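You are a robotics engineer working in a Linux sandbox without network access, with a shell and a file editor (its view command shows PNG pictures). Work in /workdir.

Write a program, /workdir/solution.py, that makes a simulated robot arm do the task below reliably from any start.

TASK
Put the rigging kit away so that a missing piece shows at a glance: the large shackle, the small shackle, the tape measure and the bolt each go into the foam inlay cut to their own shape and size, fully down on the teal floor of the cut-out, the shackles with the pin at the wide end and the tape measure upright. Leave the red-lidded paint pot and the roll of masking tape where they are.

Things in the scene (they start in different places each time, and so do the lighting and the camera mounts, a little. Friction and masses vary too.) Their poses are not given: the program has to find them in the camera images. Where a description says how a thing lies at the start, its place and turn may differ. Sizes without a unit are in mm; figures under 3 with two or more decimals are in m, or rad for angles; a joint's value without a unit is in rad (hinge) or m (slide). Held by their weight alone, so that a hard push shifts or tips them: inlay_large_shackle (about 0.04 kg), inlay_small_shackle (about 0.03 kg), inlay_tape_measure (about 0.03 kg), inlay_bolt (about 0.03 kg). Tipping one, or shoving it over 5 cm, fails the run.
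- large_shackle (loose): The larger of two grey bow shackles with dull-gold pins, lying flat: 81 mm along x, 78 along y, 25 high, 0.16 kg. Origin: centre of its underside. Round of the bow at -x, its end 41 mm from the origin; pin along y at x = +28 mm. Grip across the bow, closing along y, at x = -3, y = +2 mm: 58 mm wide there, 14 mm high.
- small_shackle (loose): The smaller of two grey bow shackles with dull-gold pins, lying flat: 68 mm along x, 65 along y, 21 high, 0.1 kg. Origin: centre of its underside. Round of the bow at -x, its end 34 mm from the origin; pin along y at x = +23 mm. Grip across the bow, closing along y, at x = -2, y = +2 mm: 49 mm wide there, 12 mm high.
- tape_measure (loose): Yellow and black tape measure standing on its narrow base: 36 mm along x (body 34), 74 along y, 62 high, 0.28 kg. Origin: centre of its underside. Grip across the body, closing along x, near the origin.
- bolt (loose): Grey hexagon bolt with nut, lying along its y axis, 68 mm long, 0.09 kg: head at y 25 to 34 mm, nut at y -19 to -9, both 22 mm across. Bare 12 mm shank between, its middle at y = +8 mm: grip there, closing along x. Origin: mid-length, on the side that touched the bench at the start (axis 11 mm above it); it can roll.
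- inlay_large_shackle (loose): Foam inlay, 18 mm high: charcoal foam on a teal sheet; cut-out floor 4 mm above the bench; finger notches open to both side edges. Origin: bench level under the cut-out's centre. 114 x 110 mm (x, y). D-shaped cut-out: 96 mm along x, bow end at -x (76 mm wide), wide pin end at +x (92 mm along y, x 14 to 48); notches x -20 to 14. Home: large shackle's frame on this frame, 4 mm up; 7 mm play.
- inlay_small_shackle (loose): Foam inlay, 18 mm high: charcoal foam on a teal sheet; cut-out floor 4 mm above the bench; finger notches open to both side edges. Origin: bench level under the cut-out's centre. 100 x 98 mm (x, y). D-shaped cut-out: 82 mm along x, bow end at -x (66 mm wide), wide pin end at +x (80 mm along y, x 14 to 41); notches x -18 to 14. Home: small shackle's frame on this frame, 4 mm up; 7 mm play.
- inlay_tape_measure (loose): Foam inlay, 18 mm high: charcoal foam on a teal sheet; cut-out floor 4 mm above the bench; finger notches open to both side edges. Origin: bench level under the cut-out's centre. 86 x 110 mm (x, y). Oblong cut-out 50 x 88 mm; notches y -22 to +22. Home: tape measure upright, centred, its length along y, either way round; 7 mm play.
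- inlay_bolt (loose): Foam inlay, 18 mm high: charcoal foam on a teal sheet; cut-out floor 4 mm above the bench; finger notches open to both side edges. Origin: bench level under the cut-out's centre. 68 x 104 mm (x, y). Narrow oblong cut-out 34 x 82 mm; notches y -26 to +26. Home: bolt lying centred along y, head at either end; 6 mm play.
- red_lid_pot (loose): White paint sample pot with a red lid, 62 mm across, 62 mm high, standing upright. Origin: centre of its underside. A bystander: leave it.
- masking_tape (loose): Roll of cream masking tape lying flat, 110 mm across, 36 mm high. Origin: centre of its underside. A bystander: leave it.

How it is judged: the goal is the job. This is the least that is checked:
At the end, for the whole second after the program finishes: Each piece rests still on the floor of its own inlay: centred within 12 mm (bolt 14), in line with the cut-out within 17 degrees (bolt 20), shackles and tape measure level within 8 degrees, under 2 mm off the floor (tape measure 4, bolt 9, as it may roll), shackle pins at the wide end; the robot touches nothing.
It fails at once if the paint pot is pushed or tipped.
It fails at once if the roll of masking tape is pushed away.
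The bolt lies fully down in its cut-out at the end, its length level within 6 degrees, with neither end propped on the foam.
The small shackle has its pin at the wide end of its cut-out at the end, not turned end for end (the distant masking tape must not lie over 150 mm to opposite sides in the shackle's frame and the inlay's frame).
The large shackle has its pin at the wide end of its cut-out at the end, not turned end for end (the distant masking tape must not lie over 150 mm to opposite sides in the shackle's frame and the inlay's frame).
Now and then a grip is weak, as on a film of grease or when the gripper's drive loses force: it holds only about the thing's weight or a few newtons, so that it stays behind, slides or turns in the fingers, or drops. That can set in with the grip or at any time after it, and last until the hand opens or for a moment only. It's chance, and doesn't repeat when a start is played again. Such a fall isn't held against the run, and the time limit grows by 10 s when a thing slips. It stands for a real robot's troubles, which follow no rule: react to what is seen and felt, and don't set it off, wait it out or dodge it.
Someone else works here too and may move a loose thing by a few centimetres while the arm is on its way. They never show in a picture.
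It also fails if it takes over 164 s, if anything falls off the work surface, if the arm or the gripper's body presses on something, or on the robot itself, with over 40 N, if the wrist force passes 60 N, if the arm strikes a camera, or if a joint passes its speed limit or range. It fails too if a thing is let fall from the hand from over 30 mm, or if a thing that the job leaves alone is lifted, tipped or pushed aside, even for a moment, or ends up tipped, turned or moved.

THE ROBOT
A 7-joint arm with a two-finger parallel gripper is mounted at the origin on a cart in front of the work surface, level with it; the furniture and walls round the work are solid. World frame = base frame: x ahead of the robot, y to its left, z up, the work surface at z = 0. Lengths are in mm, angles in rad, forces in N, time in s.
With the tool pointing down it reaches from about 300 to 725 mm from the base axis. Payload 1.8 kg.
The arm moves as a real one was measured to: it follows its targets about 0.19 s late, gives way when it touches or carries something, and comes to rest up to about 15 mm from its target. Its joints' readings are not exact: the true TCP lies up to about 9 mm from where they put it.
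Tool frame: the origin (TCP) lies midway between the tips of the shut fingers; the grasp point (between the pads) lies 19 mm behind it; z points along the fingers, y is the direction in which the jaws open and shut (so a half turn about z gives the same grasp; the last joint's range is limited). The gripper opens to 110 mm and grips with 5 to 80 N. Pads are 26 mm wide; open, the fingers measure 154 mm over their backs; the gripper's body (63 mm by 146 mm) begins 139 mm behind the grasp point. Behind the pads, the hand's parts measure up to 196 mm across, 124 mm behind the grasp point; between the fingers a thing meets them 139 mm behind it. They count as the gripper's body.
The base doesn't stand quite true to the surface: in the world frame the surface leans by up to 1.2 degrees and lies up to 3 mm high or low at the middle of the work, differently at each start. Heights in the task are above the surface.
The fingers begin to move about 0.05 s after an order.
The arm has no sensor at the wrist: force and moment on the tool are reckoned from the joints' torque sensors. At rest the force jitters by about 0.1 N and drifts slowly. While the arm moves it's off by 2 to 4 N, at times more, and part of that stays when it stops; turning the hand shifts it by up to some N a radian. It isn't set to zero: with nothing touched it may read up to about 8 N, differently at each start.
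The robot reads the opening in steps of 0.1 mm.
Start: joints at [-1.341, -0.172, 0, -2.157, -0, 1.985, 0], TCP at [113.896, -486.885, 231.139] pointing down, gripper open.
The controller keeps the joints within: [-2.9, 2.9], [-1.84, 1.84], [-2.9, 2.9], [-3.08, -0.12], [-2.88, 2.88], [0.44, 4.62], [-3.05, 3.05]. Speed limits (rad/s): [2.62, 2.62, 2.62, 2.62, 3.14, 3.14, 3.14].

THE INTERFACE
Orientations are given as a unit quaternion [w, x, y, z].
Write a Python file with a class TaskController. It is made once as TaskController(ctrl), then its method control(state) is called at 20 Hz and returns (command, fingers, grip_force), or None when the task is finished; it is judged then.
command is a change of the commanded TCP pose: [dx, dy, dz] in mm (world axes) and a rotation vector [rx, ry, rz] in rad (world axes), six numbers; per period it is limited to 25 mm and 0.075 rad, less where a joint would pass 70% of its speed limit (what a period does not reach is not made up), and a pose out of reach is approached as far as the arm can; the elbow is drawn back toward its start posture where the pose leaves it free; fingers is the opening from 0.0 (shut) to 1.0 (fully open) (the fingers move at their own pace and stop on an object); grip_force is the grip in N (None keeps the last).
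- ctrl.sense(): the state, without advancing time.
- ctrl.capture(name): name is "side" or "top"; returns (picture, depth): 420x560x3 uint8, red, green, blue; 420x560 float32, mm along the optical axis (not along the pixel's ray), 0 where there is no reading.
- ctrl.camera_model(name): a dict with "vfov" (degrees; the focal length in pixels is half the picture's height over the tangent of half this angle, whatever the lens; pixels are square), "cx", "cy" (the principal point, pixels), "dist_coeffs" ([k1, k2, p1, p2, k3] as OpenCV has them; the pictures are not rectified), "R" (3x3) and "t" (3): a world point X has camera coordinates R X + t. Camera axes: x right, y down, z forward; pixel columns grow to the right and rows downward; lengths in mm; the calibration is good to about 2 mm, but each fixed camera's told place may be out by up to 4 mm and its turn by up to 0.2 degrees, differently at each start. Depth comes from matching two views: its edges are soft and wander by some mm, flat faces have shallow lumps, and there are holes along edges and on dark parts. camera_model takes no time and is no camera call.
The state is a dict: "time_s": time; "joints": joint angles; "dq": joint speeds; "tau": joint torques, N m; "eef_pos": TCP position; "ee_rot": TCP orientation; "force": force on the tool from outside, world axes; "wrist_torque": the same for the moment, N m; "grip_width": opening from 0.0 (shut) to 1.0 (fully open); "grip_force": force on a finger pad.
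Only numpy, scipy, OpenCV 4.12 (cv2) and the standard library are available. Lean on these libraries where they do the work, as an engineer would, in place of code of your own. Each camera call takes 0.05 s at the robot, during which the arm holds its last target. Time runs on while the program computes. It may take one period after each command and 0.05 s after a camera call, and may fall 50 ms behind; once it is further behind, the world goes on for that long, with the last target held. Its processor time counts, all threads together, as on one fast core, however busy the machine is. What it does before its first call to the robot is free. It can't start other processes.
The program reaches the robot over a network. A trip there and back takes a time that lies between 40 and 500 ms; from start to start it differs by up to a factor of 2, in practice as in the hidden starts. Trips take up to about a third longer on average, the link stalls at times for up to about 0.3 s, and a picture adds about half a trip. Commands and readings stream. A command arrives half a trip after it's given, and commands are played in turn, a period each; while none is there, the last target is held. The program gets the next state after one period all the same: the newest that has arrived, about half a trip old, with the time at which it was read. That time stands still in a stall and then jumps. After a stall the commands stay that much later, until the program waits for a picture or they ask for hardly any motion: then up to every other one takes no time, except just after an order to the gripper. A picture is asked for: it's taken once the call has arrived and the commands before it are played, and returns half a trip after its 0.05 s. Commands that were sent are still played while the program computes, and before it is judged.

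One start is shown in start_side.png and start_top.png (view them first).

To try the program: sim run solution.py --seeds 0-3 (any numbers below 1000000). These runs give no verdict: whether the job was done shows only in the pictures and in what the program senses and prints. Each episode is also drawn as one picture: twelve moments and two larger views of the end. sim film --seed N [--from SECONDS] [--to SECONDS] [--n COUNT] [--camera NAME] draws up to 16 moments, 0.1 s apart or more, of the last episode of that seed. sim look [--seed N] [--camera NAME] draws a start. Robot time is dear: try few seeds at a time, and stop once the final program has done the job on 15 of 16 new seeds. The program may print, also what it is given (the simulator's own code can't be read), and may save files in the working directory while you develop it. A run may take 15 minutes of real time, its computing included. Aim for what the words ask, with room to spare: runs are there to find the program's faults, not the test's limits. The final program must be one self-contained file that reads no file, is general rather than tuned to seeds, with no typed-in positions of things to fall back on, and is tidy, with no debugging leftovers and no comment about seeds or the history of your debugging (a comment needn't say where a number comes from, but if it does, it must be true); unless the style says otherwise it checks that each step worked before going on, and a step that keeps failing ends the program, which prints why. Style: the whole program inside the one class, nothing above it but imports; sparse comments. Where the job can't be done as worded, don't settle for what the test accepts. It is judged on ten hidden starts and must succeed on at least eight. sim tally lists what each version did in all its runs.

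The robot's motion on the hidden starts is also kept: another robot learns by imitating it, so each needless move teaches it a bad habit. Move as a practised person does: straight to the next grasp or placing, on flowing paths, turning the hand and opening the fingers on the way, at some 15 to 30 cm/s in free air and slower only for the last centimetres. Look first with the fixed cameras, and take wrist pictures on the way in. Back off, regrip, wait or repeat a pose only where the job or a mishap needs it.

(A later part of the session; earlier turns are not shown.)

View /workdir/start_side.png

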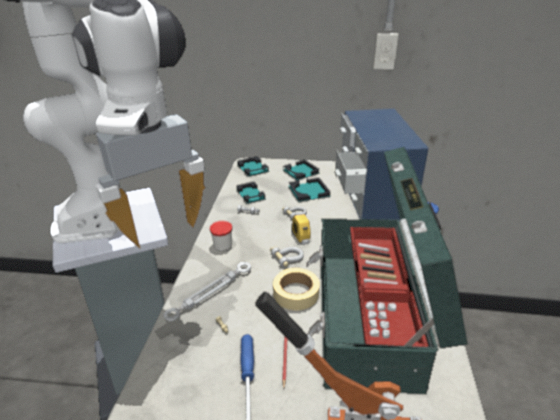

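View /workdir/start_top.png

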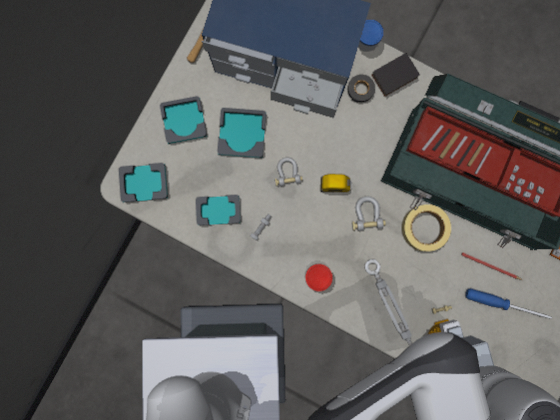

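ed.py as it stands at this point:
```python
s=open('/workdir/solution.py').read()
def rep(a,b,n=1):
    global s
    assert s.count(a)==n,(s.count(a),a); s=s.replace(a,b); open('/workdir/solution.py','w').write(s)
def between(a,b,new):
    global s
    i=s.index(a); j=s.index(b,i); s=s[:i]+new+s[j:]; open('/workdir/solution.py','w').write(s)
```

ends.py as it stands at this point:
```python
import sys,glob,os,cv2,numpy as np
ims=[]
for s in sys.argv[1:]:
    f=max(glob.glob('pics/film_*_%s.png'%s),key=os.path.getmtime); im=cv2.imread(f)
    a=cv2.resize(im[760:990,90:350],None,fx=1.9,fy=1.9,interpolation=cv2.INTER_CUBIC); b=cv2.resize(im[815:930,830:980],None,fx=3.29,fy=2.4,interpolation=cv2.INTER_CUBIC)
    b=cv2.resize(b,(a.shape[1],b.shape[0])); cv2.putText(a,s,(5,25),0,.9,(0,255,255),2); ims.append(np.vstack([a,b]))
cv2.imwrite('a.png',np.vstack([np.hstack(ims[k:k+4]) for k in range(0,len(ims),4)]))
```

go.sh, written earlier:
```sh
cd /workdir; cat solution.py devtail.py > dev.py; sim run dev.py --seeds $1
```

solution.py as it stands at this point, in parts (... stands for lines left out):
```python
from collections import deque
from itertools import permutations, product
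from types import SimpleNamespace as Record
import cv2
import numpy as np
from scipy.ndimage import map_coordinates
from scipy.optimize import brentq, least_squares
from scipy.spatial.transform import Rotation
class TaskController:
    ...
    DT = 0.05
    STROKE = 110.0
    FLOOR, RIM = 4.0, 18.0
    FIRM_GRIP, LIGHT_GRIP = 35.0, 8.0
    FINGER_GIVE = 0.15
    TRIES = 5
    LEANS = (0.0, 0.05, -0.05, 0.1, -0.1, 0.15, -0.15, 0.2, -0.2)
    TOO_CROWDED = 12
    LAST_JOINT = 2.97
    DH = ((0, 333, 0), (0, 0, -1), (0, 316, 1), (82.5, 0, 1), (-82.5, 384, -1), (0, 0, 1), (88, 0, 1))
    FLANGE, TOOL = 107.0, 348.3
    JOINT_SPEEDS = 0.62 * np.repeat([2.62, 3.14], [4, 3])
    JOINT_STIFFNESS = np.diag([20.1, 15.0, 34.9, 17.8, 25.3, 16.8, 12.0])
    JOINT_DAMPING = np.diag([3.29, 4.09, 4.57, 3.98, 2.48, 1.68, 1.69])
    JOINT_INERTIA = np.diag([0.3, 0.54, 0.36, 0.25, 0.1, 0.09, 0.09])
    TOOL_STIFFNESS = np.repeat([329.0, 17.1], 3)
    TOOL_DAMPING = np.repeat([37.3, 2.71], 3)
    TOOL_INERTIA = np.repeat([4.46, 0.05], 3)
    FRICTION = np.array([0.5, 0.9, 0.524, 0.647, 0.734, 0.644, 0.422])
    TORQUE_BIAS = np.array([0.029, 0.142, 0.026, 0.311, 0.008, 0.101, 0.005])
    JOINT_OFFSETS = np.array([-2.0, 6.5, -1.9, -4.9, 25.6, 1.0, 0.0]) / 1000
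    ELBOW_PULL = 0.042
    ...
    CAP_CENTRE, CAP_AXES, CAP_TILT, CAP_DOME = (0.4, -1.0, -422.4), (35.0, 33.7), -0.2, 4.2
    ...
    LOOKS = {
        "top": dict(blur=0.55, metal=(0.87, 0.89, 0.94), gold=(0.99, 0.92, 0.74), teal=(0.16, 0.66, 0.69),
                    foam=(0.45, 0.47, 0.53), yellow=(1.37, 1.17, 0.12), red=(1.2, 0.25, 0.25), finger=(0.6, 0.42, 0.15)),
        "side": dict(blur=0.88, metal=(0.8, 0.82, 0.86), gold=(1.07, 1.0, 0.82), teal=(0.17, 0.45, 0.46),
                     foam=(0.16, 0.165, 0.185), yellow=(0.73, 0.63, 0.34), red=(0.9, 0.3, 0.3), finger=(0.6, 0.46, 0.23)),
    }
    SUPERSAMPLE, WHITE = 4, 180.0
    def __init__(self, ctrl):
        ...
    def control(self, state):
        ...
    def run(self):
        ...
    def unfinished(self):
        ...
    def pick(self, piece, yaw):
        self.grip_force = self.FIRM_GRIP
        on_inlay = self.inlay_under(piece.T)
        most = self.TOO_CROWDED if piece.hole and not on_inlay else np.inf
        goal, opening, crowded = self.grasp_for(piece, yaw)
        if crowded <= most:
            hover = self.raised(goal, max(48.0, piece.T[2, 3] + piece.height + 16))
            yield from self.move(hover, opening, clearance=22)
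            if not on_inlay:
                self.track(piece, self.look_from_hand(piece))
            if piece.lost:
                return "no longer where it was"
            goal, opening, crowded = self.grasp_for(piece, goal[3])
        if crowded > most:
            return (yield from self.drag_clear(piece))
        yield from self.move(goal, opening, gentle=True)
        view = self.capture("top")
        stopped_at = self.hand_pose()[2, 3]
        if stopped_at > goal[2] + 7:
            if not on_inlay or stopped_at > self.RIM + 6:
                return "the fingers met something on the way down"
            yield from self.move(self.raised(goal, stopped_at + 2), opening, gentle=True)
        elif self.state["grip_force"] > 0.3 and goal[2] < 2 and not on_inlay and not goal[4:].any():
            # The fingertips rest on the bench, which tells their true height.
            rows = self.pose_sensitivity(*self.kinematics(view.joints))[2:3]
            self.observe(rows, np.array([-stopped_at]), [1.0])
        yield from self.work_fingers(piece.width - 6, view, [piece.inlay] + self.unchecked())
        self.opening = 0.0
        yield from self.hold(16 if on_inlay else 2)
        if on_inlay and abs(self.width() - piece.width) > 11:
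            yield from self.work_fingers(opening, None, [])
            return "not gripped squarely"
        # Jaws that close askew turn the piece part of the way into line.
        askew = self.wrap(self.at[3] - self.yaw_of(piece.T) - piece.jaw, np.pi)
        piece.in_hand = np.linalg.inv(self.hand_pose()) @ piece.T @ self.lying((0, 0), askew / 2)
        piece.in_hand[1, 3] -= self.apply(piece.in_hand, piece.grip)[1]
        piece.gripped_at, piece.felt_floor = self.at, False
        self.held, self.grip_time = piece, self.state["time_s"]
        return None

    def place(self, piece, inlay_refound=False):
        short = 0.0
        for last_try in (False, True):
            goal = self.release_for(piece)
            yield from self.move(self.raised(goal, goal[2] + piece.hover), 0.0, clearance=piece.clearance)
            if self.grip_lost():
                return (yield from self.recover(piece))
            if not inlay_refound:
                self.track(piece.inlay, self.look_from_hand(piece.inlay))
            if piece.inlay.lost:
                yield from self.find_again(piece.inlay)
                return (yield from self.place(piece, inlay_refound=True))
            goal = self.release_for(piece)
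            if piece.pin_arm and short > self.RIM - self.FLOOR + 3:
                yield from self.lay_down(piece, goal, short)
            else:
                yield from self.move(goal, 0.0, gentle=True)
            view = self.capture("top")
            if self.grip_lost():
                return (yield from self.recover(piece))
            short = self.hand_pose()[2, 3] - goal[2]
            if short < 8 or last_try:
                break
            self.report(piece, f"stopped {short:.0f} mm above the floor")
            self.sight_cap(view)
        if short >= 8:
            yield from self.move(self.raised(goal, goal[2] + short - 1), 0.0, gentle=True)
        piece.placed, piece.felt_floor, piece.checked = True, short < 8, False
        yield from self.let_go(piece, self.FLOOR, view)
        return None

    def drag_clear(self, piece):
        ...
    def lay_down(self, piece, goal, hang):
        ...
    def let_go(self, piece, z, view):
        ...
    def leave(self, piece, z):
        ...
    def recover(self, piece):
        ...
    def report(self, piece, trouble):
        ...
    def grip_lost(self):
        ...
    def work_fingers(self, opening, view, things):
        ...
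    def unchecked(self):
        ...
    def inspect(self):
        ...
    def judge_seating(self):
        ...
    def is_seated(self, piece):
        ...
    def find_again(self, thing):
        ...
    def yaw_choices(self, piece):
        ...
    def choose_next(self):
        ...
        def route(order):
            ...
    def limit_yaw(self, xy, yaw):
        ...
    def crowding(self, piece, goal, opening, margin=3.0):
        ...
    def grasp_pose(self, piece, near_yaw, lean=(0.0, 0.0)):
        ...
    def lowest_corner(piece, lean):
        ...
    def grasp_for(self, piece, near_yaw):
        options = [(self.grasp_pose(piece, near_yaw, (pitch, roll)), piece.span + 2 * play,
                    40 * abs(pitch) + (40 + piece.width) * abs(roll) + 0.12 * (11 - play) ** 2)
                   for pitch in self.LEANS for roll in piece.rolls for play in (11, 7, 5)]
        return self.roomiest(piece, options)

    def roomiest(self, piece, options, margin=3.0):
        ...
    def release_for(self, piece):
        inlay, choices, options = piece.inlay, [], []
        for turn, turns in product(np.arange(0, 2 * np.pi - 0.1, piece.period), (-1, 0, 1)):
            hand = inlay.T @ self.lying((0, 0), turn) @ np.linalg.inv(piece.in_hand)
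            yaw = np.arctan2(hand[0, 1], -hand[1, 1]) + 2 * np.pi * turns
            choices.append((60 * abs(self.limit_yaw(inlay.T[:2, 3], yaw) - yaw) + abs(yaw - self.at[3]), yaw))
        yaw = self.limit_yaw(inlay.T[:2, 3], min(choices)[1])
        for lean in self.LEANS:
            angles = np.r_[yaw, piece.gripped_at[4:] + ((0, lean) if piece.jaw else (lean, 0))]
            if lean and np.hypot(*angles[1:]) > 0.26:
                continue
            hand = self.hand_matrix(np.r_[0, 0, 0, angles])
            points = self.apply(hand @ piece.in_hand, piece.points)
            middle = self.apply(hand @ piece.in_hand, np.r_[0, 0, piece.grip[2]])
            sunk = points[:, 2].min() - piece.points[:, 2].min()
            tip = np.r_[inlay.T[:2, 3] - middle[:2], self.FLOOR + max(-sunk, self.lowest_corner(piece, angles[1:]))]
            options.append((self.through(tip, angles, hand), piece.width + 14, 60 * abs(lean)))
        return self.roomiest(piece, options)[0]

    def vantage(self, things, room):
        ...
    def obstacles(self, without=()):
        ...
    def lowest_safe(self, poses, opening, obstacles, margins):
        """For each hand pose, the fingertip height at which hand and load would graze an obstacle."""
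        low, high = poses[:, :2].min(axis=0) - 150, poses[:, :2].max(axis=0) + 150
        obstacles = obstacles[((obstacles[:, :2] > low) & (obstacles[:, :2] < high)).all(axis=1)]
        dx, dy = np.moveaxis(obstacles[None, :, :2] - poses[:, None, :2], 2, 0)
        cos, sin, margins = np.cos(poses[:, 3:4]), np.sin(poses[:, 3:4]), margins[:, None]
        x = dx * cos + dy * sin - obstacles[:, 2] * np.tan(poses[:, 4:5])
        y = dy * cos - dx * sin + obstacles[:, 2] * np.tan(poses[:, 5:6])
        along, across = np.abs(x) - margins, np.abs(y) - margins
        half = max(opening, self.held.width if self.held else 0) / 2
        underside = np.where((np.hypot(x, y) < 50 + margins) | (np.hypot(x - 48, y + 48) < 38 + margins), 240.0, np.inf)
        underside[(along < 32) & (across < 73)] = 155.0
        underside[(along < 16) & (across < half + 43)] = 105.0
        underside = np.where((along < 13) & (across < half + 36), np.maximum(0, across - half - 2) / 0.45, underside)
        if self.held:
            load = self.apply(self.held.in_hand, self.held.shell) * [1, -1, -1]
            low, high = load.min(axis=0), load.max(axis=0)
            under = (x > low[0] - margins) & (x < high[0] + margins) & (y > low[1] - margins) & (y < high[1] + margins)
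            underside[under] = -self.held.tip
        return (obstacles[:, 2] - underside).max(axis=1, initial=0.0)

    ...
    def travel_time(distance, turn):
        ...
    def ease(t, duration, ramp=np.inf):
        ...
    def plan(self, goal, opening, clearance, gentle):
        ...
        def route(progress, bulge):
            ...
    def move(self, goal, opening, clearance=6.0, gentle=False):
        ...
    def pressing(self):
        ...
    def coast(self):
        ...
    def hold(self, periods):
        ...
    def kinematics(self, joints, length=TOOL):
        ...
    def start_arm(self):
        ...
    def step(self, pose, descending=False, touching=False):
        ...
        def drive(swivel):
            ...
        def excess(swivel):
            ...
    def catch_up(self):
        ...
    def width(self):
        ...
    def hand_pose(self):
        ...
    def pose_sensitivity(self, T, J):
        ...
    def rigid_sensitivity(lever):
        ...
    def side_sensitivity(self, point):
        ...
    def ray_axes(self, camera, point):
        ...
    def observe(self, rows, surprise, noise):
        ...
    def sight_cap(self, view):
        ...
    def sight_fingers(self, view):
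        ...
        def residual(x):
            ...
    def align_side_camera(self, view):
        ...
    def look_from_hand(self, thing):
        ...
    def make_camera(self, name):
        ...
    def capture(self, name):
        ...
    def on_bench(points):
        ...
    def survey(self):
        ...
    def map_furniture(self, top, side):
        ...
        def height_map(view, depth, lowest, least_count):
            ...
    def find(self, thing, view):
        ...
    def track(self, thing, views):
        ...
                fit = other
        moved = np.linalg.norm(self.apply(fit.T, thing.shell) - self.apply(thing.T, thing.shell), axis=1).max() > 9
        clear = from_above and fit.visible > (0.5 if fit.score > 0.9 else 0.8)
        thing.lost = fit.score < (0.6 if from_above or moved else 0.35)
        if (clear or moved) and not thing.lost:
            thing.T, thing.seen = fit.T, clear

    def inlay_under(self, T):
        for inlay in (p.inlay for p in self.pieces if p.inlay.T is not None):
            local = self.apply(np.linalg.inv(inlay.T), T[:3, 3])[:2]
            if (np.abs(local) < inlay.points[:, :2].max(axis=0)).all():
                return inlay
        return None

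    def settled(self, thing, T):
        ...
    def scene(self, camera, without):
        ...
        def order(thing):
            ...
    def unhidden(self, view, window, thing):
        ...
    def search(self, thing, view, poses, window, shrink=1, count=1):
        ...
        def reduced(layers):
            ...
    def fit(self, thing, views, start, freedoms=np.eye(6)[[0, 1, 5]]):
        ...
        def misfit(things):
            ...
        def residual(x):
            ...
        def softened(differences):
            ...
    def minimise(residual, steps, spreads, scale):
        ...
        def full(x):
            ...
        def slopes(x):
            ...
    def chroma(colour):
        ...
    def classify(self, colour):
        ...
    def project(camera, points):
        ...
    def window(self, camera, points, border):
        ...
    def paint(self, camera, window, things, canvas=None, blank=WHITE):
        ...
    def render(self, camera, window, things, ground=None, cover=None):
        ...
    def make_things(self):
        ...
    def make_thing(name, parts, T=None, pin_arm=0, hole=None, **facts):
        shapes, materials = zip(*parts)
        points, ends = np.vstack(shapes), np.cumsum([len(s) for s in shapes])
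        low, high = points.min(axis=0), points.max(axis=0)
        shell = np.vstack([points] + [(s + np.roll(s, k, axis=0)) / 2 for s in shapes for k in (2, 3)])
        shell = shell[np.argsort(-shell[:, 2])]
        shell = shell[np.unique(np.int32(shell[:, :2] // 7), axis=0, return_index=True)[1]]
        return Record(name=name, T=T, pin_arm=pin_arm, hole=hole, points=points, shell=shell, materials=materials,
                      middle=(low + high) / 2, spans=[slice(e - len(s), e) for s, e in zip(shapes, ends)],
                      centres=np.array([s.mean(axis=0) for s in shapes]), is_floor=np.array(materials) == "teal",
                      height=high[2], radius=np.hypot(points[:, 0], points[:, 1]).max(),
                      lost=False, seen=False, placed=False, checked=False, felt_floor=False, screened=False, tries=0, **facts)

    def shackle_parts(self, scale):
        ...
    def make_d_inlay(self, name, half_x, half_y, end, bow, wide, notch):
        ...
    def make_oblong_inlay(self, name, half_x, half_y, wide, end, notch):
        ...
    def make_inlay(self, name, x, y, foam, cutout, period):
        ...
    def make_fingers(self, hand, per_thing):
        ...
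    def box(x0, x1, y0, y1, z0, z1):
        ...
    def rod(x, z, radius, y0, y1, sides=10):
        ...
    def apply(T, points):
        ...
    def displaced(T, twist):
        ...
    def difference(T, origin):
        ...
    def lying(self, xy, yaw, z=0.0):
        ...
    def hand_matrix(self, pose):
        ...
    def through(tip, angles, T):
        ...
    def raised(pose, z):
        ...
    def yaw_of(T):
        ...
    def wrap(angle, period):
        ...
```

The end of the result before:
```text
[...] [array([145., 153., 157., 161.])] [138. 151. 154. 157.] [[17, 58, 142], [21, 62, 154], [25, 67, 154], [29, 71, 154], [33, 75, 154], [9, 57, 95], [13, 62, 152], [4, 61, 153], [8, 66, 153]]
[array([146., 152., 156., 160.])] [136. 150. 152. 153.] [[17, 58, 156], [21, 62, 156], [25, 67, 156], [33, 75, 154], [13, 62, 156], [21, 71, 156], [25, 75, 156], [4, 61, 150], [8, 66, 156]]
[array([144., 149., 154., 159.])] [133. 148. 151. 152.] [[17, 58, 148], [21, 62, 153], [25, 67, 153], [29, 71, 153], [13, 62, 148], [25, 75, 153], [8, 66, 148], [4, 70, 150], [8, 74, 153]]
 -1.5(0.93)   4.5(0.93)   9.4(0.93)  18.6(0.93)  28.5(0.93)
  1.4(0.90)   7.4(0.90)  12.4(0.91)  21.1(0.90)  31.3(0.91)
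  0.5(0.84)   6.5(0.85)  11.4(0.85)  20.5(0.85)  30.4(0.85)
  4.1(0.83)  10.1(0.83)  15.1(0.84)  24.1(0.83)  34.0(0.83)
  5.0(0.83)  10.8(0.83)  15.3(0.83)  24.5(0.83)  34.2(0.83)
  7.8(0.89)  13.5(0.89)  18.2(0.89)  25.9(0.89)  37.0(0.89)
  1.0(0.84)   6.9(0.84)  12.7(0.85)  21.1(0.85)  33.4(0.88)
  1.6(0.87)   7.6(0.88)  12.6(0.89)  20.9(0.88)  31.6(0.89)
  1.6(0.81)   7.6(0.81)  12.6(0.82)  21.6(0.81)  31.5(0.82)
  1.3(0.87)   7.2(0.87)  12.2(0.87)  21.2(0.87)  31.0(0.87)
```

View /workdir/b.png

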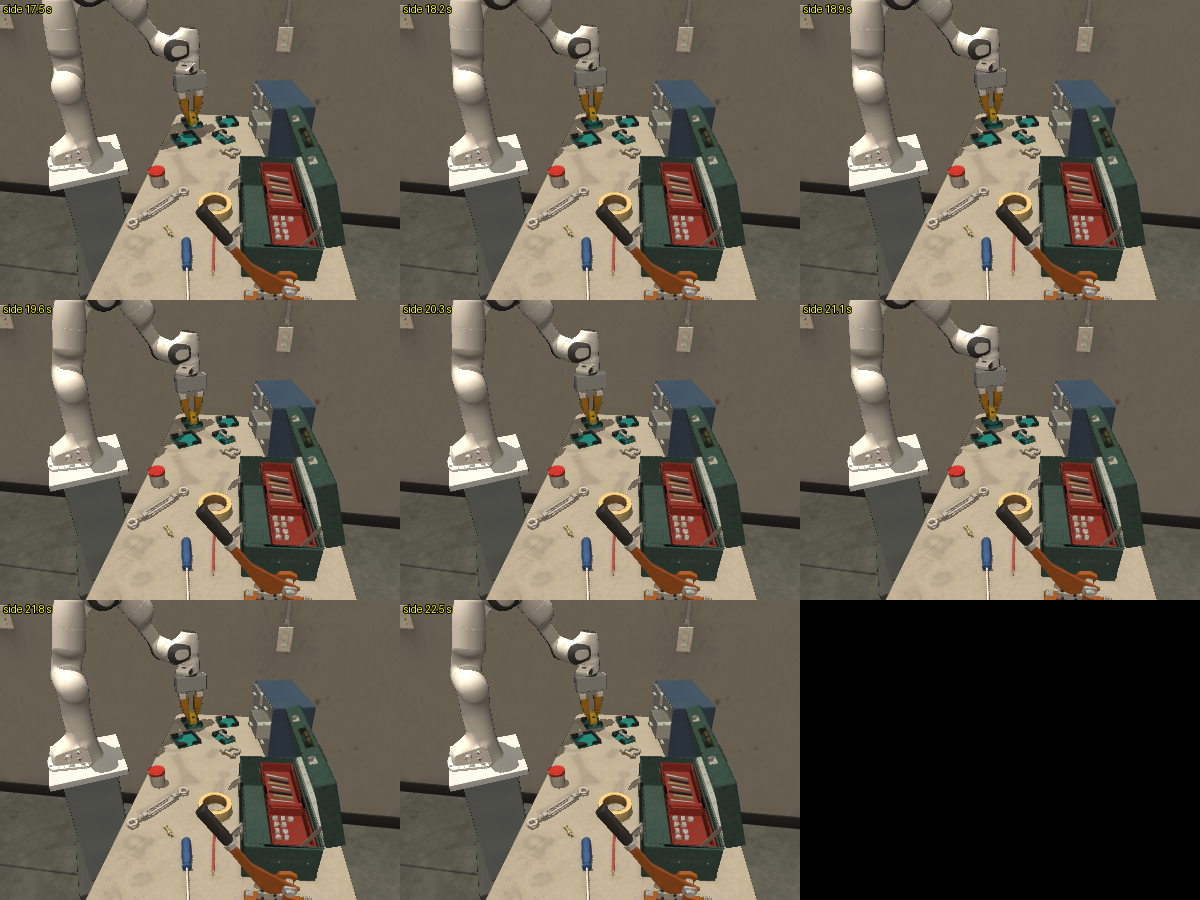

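```bash
cd /workdir && cat > e12.py <<'E'
from ed import *
rep("underside[(along < 16) & (across < half + 43)] = 105.0","underside[(along < 16) & (across < half + 43)] = 105.0\n        underside = np.where((along < 21) & (across < half + 50), np.minimum(underside, 132.0), underside)")
rep('''                return "the fingers met something on the way down"''','''                piece.margin += 6
                return "the hand met something on the way down"''')
rep("        return self.roomiest(piece, options)\n","        return self.roomiest(piece, options, piece.margin)\n")
rep("screened=False, tries=0,","screened=False, tries=0,\n                      margin=3.0,")
rep('''            if not inlay_refound:
                self.track(piece.inlay, self.look_from_hand(piece.inlay))
''','''            if not inlay_refound:
                views = self.look_from_hand(piece.inlay)
                self.check_slide(piece, views[0])
                self.track(piece.inlay, views)
''')
rep('''    def inlay_under(self''','''    def check_slide(self, piece, view):
        """A tall piece can slide down in a weak grip and still be held."""
        if piece.height < 40:
            return
        hand = self.hand_pose()
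        T, down = hand @ piece.in_hand, np.r_[hand[:3, 2], 0, 0, 0]
        fit = max((self.fit(piece, [view], self.displaced(T, s * down), down[None]) for s in (0, 18)), key=lambda f: f.score)
        slide = (fit.T - T)[:3, 3] @ down[:3]
        if fit.score > 0.75 and slide > 6.5:
            self.report(piece, f"slid {slide:.0f} mm in the fingers")
            piece.in_hand[2, 3] += slide - 2

    def inlay_under(self''')
E
python e12.py; export OMP_NUM_THREADS=1; python off2.py 2>&1 | cut -c1-7,90-260 | grep -v "crowd \[(0, 0.0), (0, 0.0), (0, 0.0), (0, 0.0)\]" | head -n -9; bash go.sh 3004,3007 | tee out.txt;  for k in $(grep -oE "log [0-9]+" out.txt | cut -c5-); do echo == $k; grep -E "gentle|top: hand" data/r_$k.txt | tail -6 | cut -c1-125; done
```

```text
601287  | crowd [(0, 0.0), (0, 0.0), (0, -0.2), (0, 0.0)] rel [(0, 0.0), (0, 0.0), (0, 0.2), (0, 0.0)]
928448  | crowd [(0, 0.0), (0, 0.0), (0, 0.0), (1, 0.05)] rel [(0, 0.0), (0, 0.0), (0, 0.0), (0, 0.05)]
742077  | crowd [(0, 0.0), (0, -0.05), (0, 0.0), (0, 0.0)] rel [(0, 0.0), (0, 0.05), (0, 0.0), (0, 0.0)]
281816  | crowd [(0, 0.0), (0, -0.1), (0, 0.0), (0, 0.0)] rel [(0, 0.0), (0, 0.1), (0, 0.0), (0, 0.0)]
874009  | crowd [(0, 0.0), (0, 0.0), (0, -0.15), (0, 0.0)] rel [(0, 0.0), (0, 0.0), (0, -0.15), (0, 0.0)]
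605911  | crowd [(0, 0.0), (0, 0.0), (0, -0.22999999999999998), (0, 0.0)] rel [(0, 0.0), (0, 0.0), (0, -0.23), (0, 0.0)]
445160  | crowd [(0, 0.0), (0, 0.0), (0, -0.05), (0, 0.0)] rel [(0, 0.0), (0, 0.0), (0, 0.0), (0, 0.0)]
183892  | crowd [(0, 0.0), (0, 0.0), (0, -0.05), (0, -0.05)] rel [(0, 0.0), (0, 0.0), (0, 0.0), (0, -0.05)]
887873  | crowd [(0, 0.0), (0, 0.0), (0, 0.0), (0, -0.05)] rel [(0, 0.0), (0, 0.0), (0, 0.0), (0, -0.05)]
466496  | crowd [(0, 0.0), (0, 0.0), (0, -0.1), (0, 0.0)] rel [(0, 0.0), (0, 0.15), (0, 0.05), (0, 0.0)]
804807  | crowd [(0, 0.0), (0, 0.0), (0, 0.0), (0, 0.1)] rel [(0, 0.0), (0, 0.0), (0, 0.0), (0, 0.1)]
049192  | crowd [(0, 0.0), (0, 0.0), (80, -0.12000000000000001), (0, 0.0)] rel [(0, 0.0), (0, 0.0), (0, 0.08), (0, 0.0)]
041748  | crowd [(0, 0.0), (0, 0.0), (0, -0.1), (0, 0.0)] rel [(0, 0.05), (0, 0.0), (0, 0.2), (0, 0.0)]
seed 3004: ran (47.16 s, 0.84 s of it while the program computed)
  peaks (forces smoothed over 0.04 s; joint_speed as a share of its limit): {'wrist_N': 4.61, 'joint_speed': 0.51}
  printed:
    SEAT tape measure True off [0.9 1. ] 1.4 deg
    SEAT large shackle True off [2.3 2.2] 0.5 deg
    SEAT small shackle True off [0.1 0.4] 0.5 deg
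    SEAT bolt True off [-4.2 -0.6] 0.3 deg
    All four pieces are seated in their inlays.
    log 785527 errors [-2.2  4.7 -1.3 -9.6 27.8  3.9  0. ]
seed 3007: ran (44.65 s, 1.16 s of it while the program computed)
  peaks (forces smoothed over 0.04 s; joint_speed as a share of its limit): {'wrist_N': 7.15, 'joint_speed': 0.6}; upsets: ['large_shackle was moved 22 mm at 7.6 s']
  printed:
    SEAT bolt True off [7.5 0.4] 3.0 deg
    SEAT tape measure True off [ 1.  -0.5] 1.1 deg
    SEAT large shackle True off [2.6 0.1] 0.2 deg
    SEAT small shackle True off [1.9 2.4] 0.7 deg
    All four pieces are seated in their inlays.
    log 570885 errors [-1.2  7.9 -2.6 -4.2 24.8 -0.5 -0. ]
seed 3004 drawn, picture: /workdir/pics/film_100_3004.png
seed 3007 drawn, picture: /workdir/pics/film_100_3007.png
2 run
== 785527
 37.5   top: hand err [ 1.1  1.6 -2.   3.1 -2.6  0.5] w 36.0 gf 0.0 F [-1.7  2.6 -0.5]
 37.5 move [ 609.7  -353.05    1.55    2.41    0.     -0.05] open 36 {'gentle': True}
 39.2   top: hand err [-1.4 -1.  -1.  -4.1  3.3 -2.1] w 36.1 gf 0.5 F [-3.8  2.7  1.8]
 42.1 move [531.71 -25.96   4.55   1.58   0.    -0.05] open 0 {'gentle': True}
 43.7   top: hand err [ 1.3 -0.5 -0.3 -1.1 -2.5 -0.5] w 10.5 gf 11.9 F [-0.1  2.8 -0.8]
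 45.6   top: hand err [-0.7  0.1 -0.9 -1.9  1.8  0.3] w 26.0 gf 0.0 F [-1.3  1.3 -0.6]
== 570885
 33.7   top: hand err [-0.3  1.6 -0.5  2.4  1.  -1.3] w 63.0 gf 0.0 F [-0.5  4.2 -2. ]
 33.7 move [ 592.46 -391.49    3.      2.33    0.2     0.  ] open 63 {'gentle': True}
 35.3   top: hand err [ 3.2  4.5  0.7  4.8 -5.6 -0.3] w 63.2 gf 1.5 F [-0.1  6.2 -0.7]
 39.0 move [693.3   60.5    7.65  -0.17   0.2    0.  ] open 0 {'gentle': True}
 41.0   top: hand err [-0.4  1.  -0.3  2.1  1.3 -0. ] w 48.2 gf 35.0 F [ 1.5  0.9 -2.2]
 43.0   top: hand err [-3.4  1.9 -7.3 -3.7 11.9  0.5] w 63.0 gf 0.0 F [ 0.8  0.1 -2.6]
```

```bash
cd /workdir && export OMP_NUM_THREADS=1; awk 'length>130{print NR": "$0}' solution.py; md5sum solution.py; sim run solution.py --seeds 4000-4007 | grep -v drawn; python ends.py 4000 4001 4002 4003 4004 4005 4006 4007
```

View /workdir/a.png

```text
c79aace982c1a3b1794394f6b40448ce  solution.py
seed 4000: ran (41.73 s, 1.07 s of it while the program computed)
  peaks (forces smoothed over 0.04 s; joint_speed as a share of its limit): {'wrist_N': 7.3, 'joint_speed': 0.56}; upsets: ['large_shackle was moved 28 mm at 3.1 s']
  printed:
    All four pieces are seated in their inlays.
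seed 4001: ran (45.44 s, 1.19 s of it while the program computed)
  peaks (forces smoothed over 0.04 s; joint_speed as a share of its limit): {'wrist_N': 4.42, 'joint_speed': 0.54}
  printed:
    All four pieces are seated in their inlays.
seed 4002: ran (44.06 s, 1.11 s of it while the program computed)
  peaks (forces smoothed over 0.04 s; joint_speed as a share of its limit): {'wrist_N': 5.49, 'joint_speed': 0.49}; upsets: ['large_shackle was moved 17 mm at 3.3 s']
  printed:
    17.5 s, tape measure: slid 7 mm in the fingers
    All four pieces are seated in their inlays.
seed 4003: ran (45.48 s, 1.08 s of it while the program computed)
  peaks (forces smoothed over 0.04 s; joint_speed as a share of its limit): {'wrist_N': 7.4, 'joint_speed': 0.54}
  printed:
    29.4 s, tape measure: stopped 9 mm above the floor
    30.5 s, tape measure: slid 7 mm in the fingers
    All four pieces are seated in their inlays.
seed 4004: ran (45.73 s, 1.11 s of it while the program computed)
  peaks (forces smoothed over 0.04 s; joint_speed as a share of its limit): {'wrist_N': 7.09, 'joint_speed': 0.5}; upsets: ['large_shackle was moved 32 mm at 3.3 s']
  printed:
    All four pieces are seated in their inlays.
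seed 4005: ran (43.52 s, 1.12 s of it while the program computed)
  peaks (forces smoothed over 0.04 s; joint_speed as a share of its limit): {'wrist_N': 7.02, 'joint_speed': 0.49}
  printed:
    All four pieces are seated in their inlays.
seed 4006: ran (45.84 s, 1.12 s of it while the program computed)
  peaks (forces smoothed over 0.04 s; joint_speed as a share of its limit): {'wrist_N': 4.62, 'joint_speed': 0.48}
  printed:
    All four pieces are seated in their inlays.
seed 4007: ran (47.29 s, 1.28 s of it while the program computed)
  peaks (forces smoothed over 0.04 s; joint_speed as a share of its limit): {'wrist_N': 4.81, 'joint_speed': 0.46}; upsets: ['large_shackle was moved 26 mm at 3.5 s']
  printed:
    All four pieces are seated in their inlays.
8 run
```

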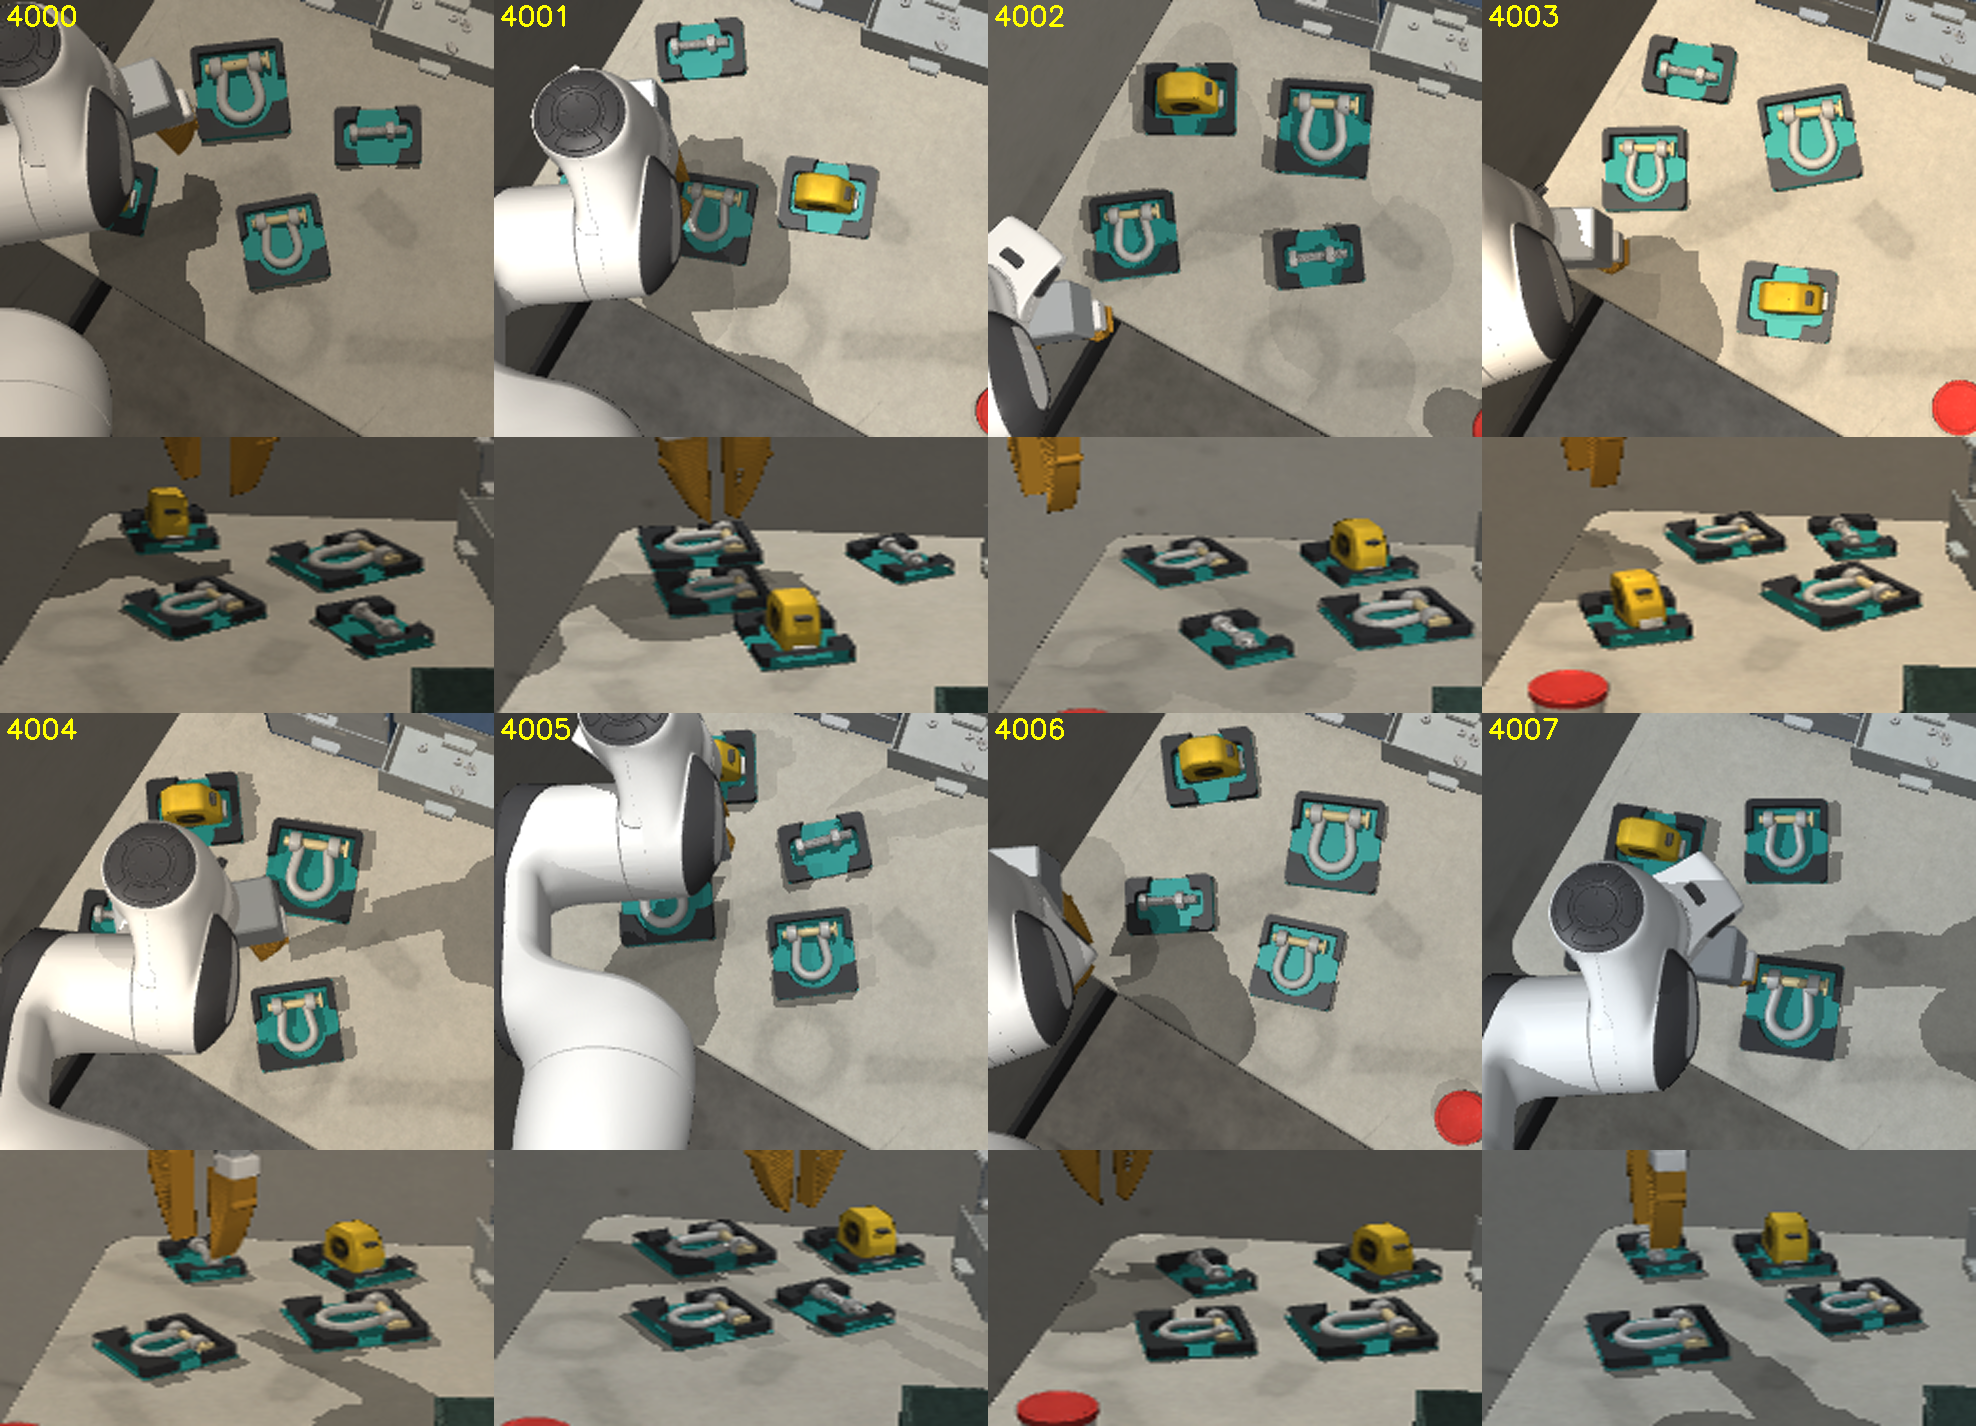

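```bash
cd /workdir && export OMP_NUM_THREADS=1; sim run solution.py --seeds 4008-4015 | grep -v drawn; python ends.py 4008 4009 4010 4011 4012 4013 4014 4015; md5sum solution.py; sim tally
```

View /workdir/a.png

```text
seed 4008: ran (46.1 s, 1.17 s of it while the program computed)
  peaks (forces smoothed over 0.04 s; joint_speed as a share of its limit): {'wrist_N': 5.49, 'joint_speed': 0.5}; upsets: ['large_shackle was moved 23 mm at 5.7 s']
  printed:
    All four pieces are seated in their inlays.
seed 4009: ran (42.69 s, 1.12 s of it while the program computed)
  peaks (forces smoothed over 0.04 s; joint_speed as a share of its limit): {'wrist_N': 7.59, 'joint_speed': 0.48}
  printed:
    17.3 s, tape measure: slid 8 mm in the fingers
    All four pieces are seated in their inlays.
seed 4010: ran (42.23 s, 1.17 s of it while the program computed)
  peaks (forces smoothed over 0.04 s; joint_speed as a share of its limit): {'wrist_N': 4.4, 'joint_speed': 0.36}; upsets: ['large_shackle was moved 19 mm at 2.9 s']
  printed:
    All four pieces are seated in their inlays.
seed 4011: ran (43.55 s, 1.08 s of it while the program computed)
  peaks (forces smoothed over 0.04 s; joint_speed as a share of its limit): {'wrist_N': 6.65, 'joint_speed': 0.57}; upsets: ['large_shackle was moved 21 mm at 7.7 s']
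  printed:
    All four pieces are seated in their inlays.
seed 4012: ran (43.93 s, 1.42 s of it while the program computed)
  peaks (forces smoothed over 0.04 s; joint_speed as a share of its limit): {'wrist_N': 7.68, 'joint_speed': 0.56}
  printed:
    All four pieces are seated in their inlays.
seed 4013: ran (44.84 s, 1.36 s of it while the program computed)
  peaks (forces smoothed over 0.04 s; joint_speed as a share of its limit): {'wrist_N': 7.37, 'joint_speed': 0.51}
  printed:
    All four pieces are seated in their inlays.
seed 4014: ran (45.53 s, 1.08 s of it while the program computed)
  peaks (forces smoothed over 0.04 s; joint_speed as a share of its limit): {'wrist_N': 5.68, 'joint_speed': 0.46}; upsets: ['large_shackle was moved 34 mm at 3.7 s']
  printed:
    All four pieces are seated in their inlays.
seed 4015: ran (45.78 s, 0.97 s of it while the program computed)
  peaks (forces smoothed over 0.04 s; joint_speed as a share of its limit): {'wrist_N': 6.06, 'joint_speed': 0.57}
  printed:
    All four pieces are seated in their inlays.
8 run
c79aace982c1a3b1794394f6b40448ce  solution.py
versions 1-8: 65 runs
version 9, dev.py: 2 runs, on seeds 18,37; peak wrist force 8 N, highest fall 0 mm, largest shift of a thing to be left alone 0 mm
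version 10, exp.py: 2 runs, on seeds 4,6; peak wrist force 25 N, highest fall 2 mm, largest shift of a thing to be left alone 0 mm
version 11, exp.py: 2 runs, on seeds 6-7; peak wrist force 21 N, highest fall 5 mm, largest shift of a thing to be left alone 0 mm
version 12, solution.py: 4 runs, on seeds 1000-1003; peak wrist force 11 N, highest fall 2 mm, largest shift of a thing to be left alone 0 mm
version 13, dev.py: 1 runs, on seeds 1001; peak wrist force 7 N, highest fall 0 mm, largest shift of a thing to be left alone 0 mm
version 14, solution.py: 8 runs, on seeds 2000-2007; peak wrist force 26 N, highest fall 1 mm, largest shift of a thing to be left alone 0 mm
version 15, dev.py: 1 runs, on seeds 2007; peak wrist force 9 N, highest fall 5 mm, largest shift of a thing to be left alone 0 mm
version 16, dev.py: 2 runs, on seeds 37,2007; peak wrist force 6 N, highest fall 0 mm, largest shift of a thing to be left alone 0 mm
version 17, solution.py: 8 runs, on seeds 3000-3007; peak wrist force 14 N, highest fall 0 mm, largest shift of a thing to be left alone 0 mm
version 18, dev.py: 3 runs, on seeds 3004,3006-3007; peak wrist force 11 N, highest fall 0 mm, largest shift of a thing to be left alone 0 mm
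version 19, dev.py: 2 runs, on seeds 3004,3007; peak wrist force 7 N, highest fall 0 mm, largest shift of a thing to be left alone 0 mm
version 20, solution.py as it stands: 16 runs, on seeds 4000-4015; peak wrist force 8 N, highest fall 1 mm, largest shift of a thing to be left alone 0 mm
```

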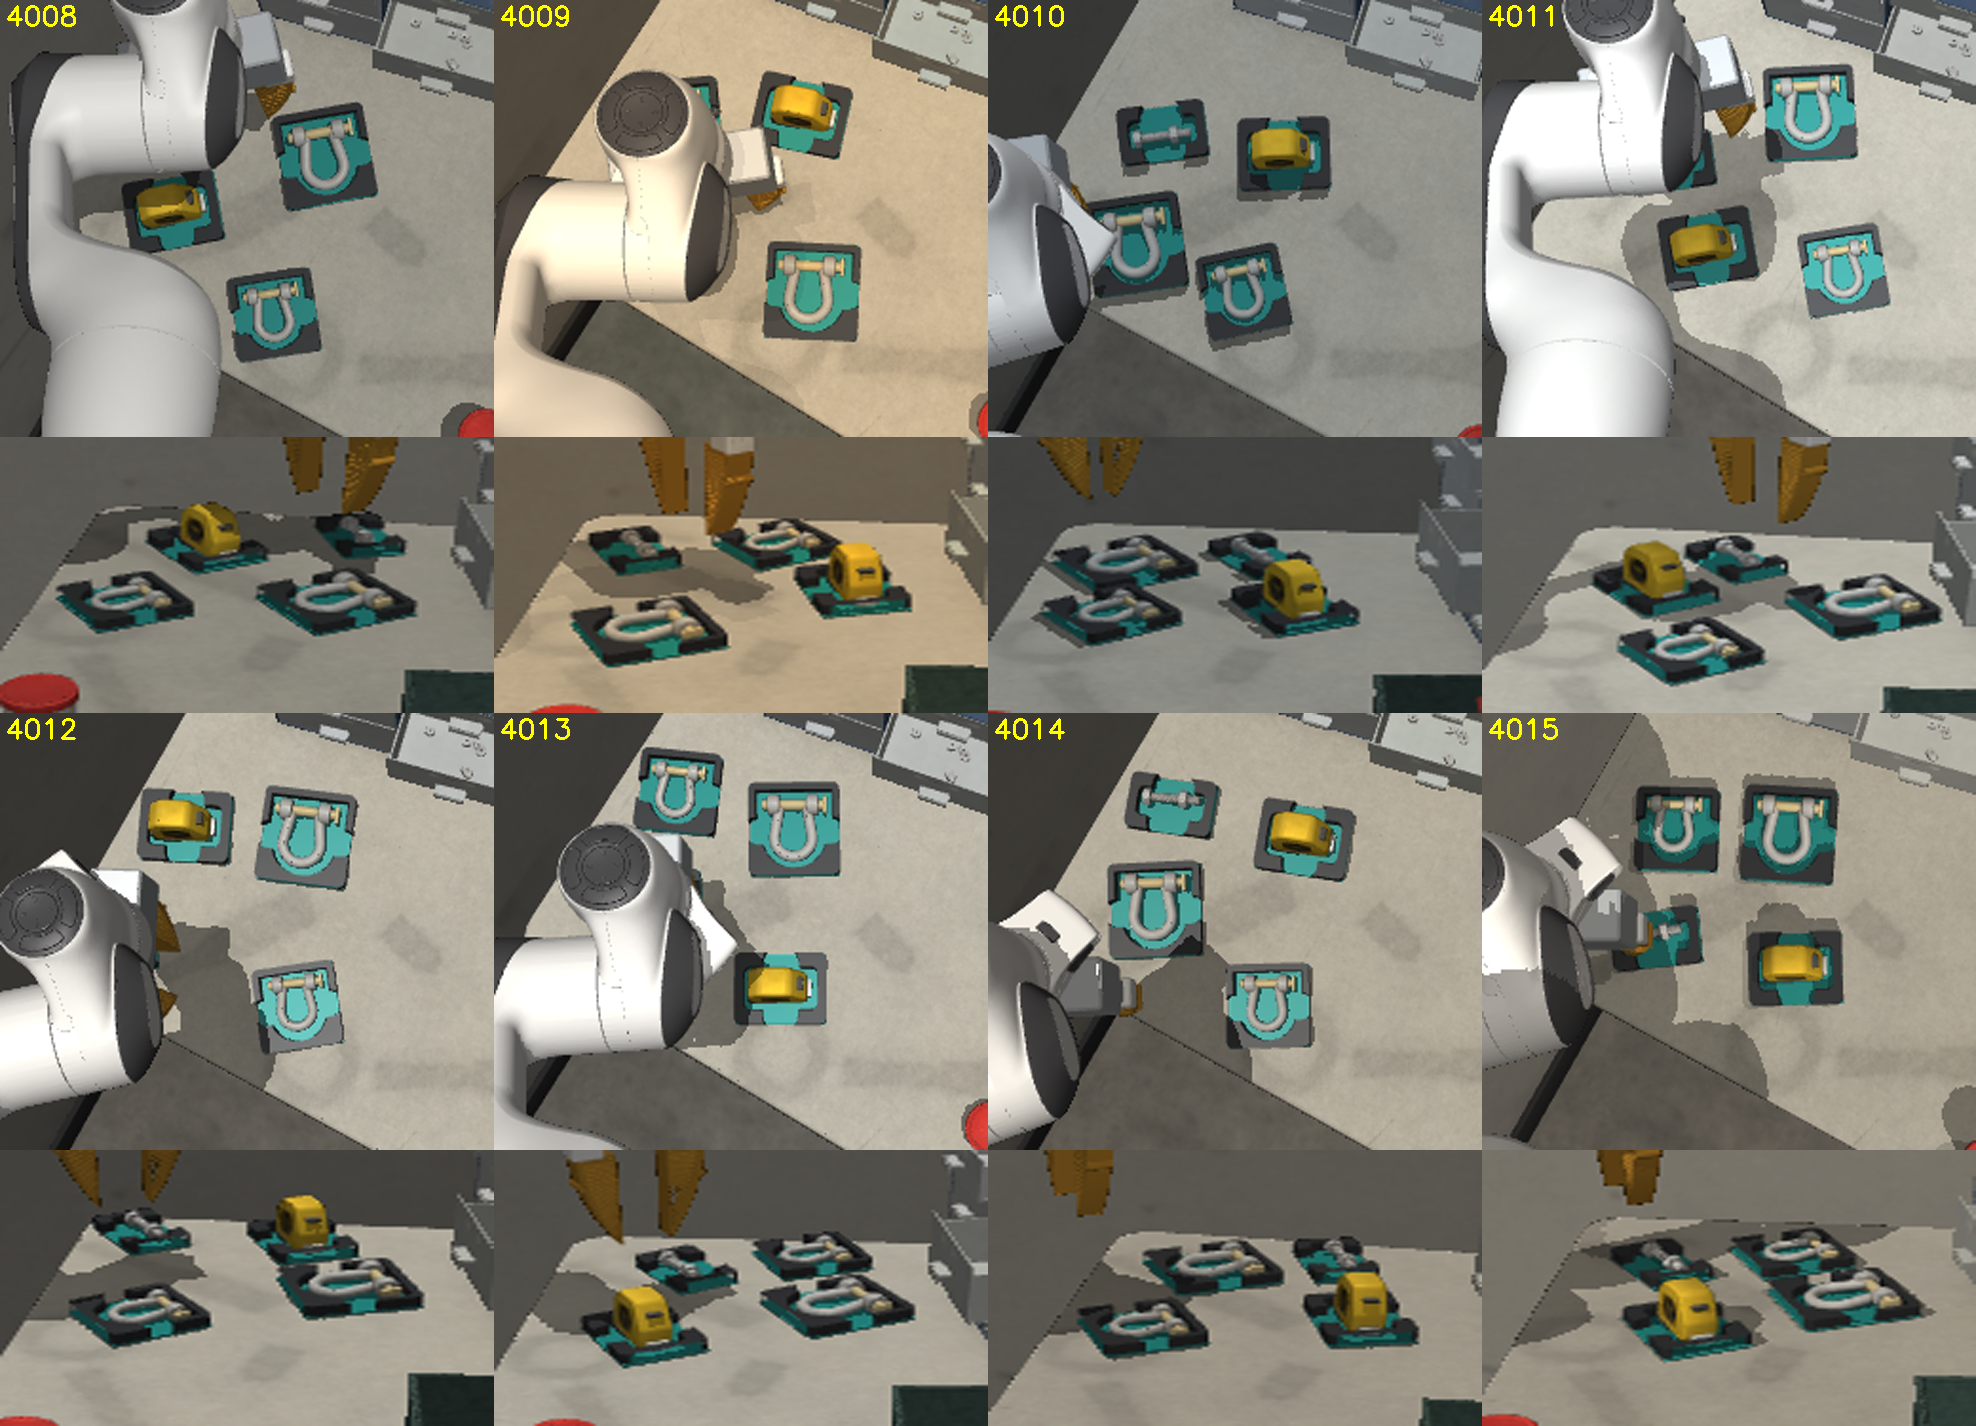

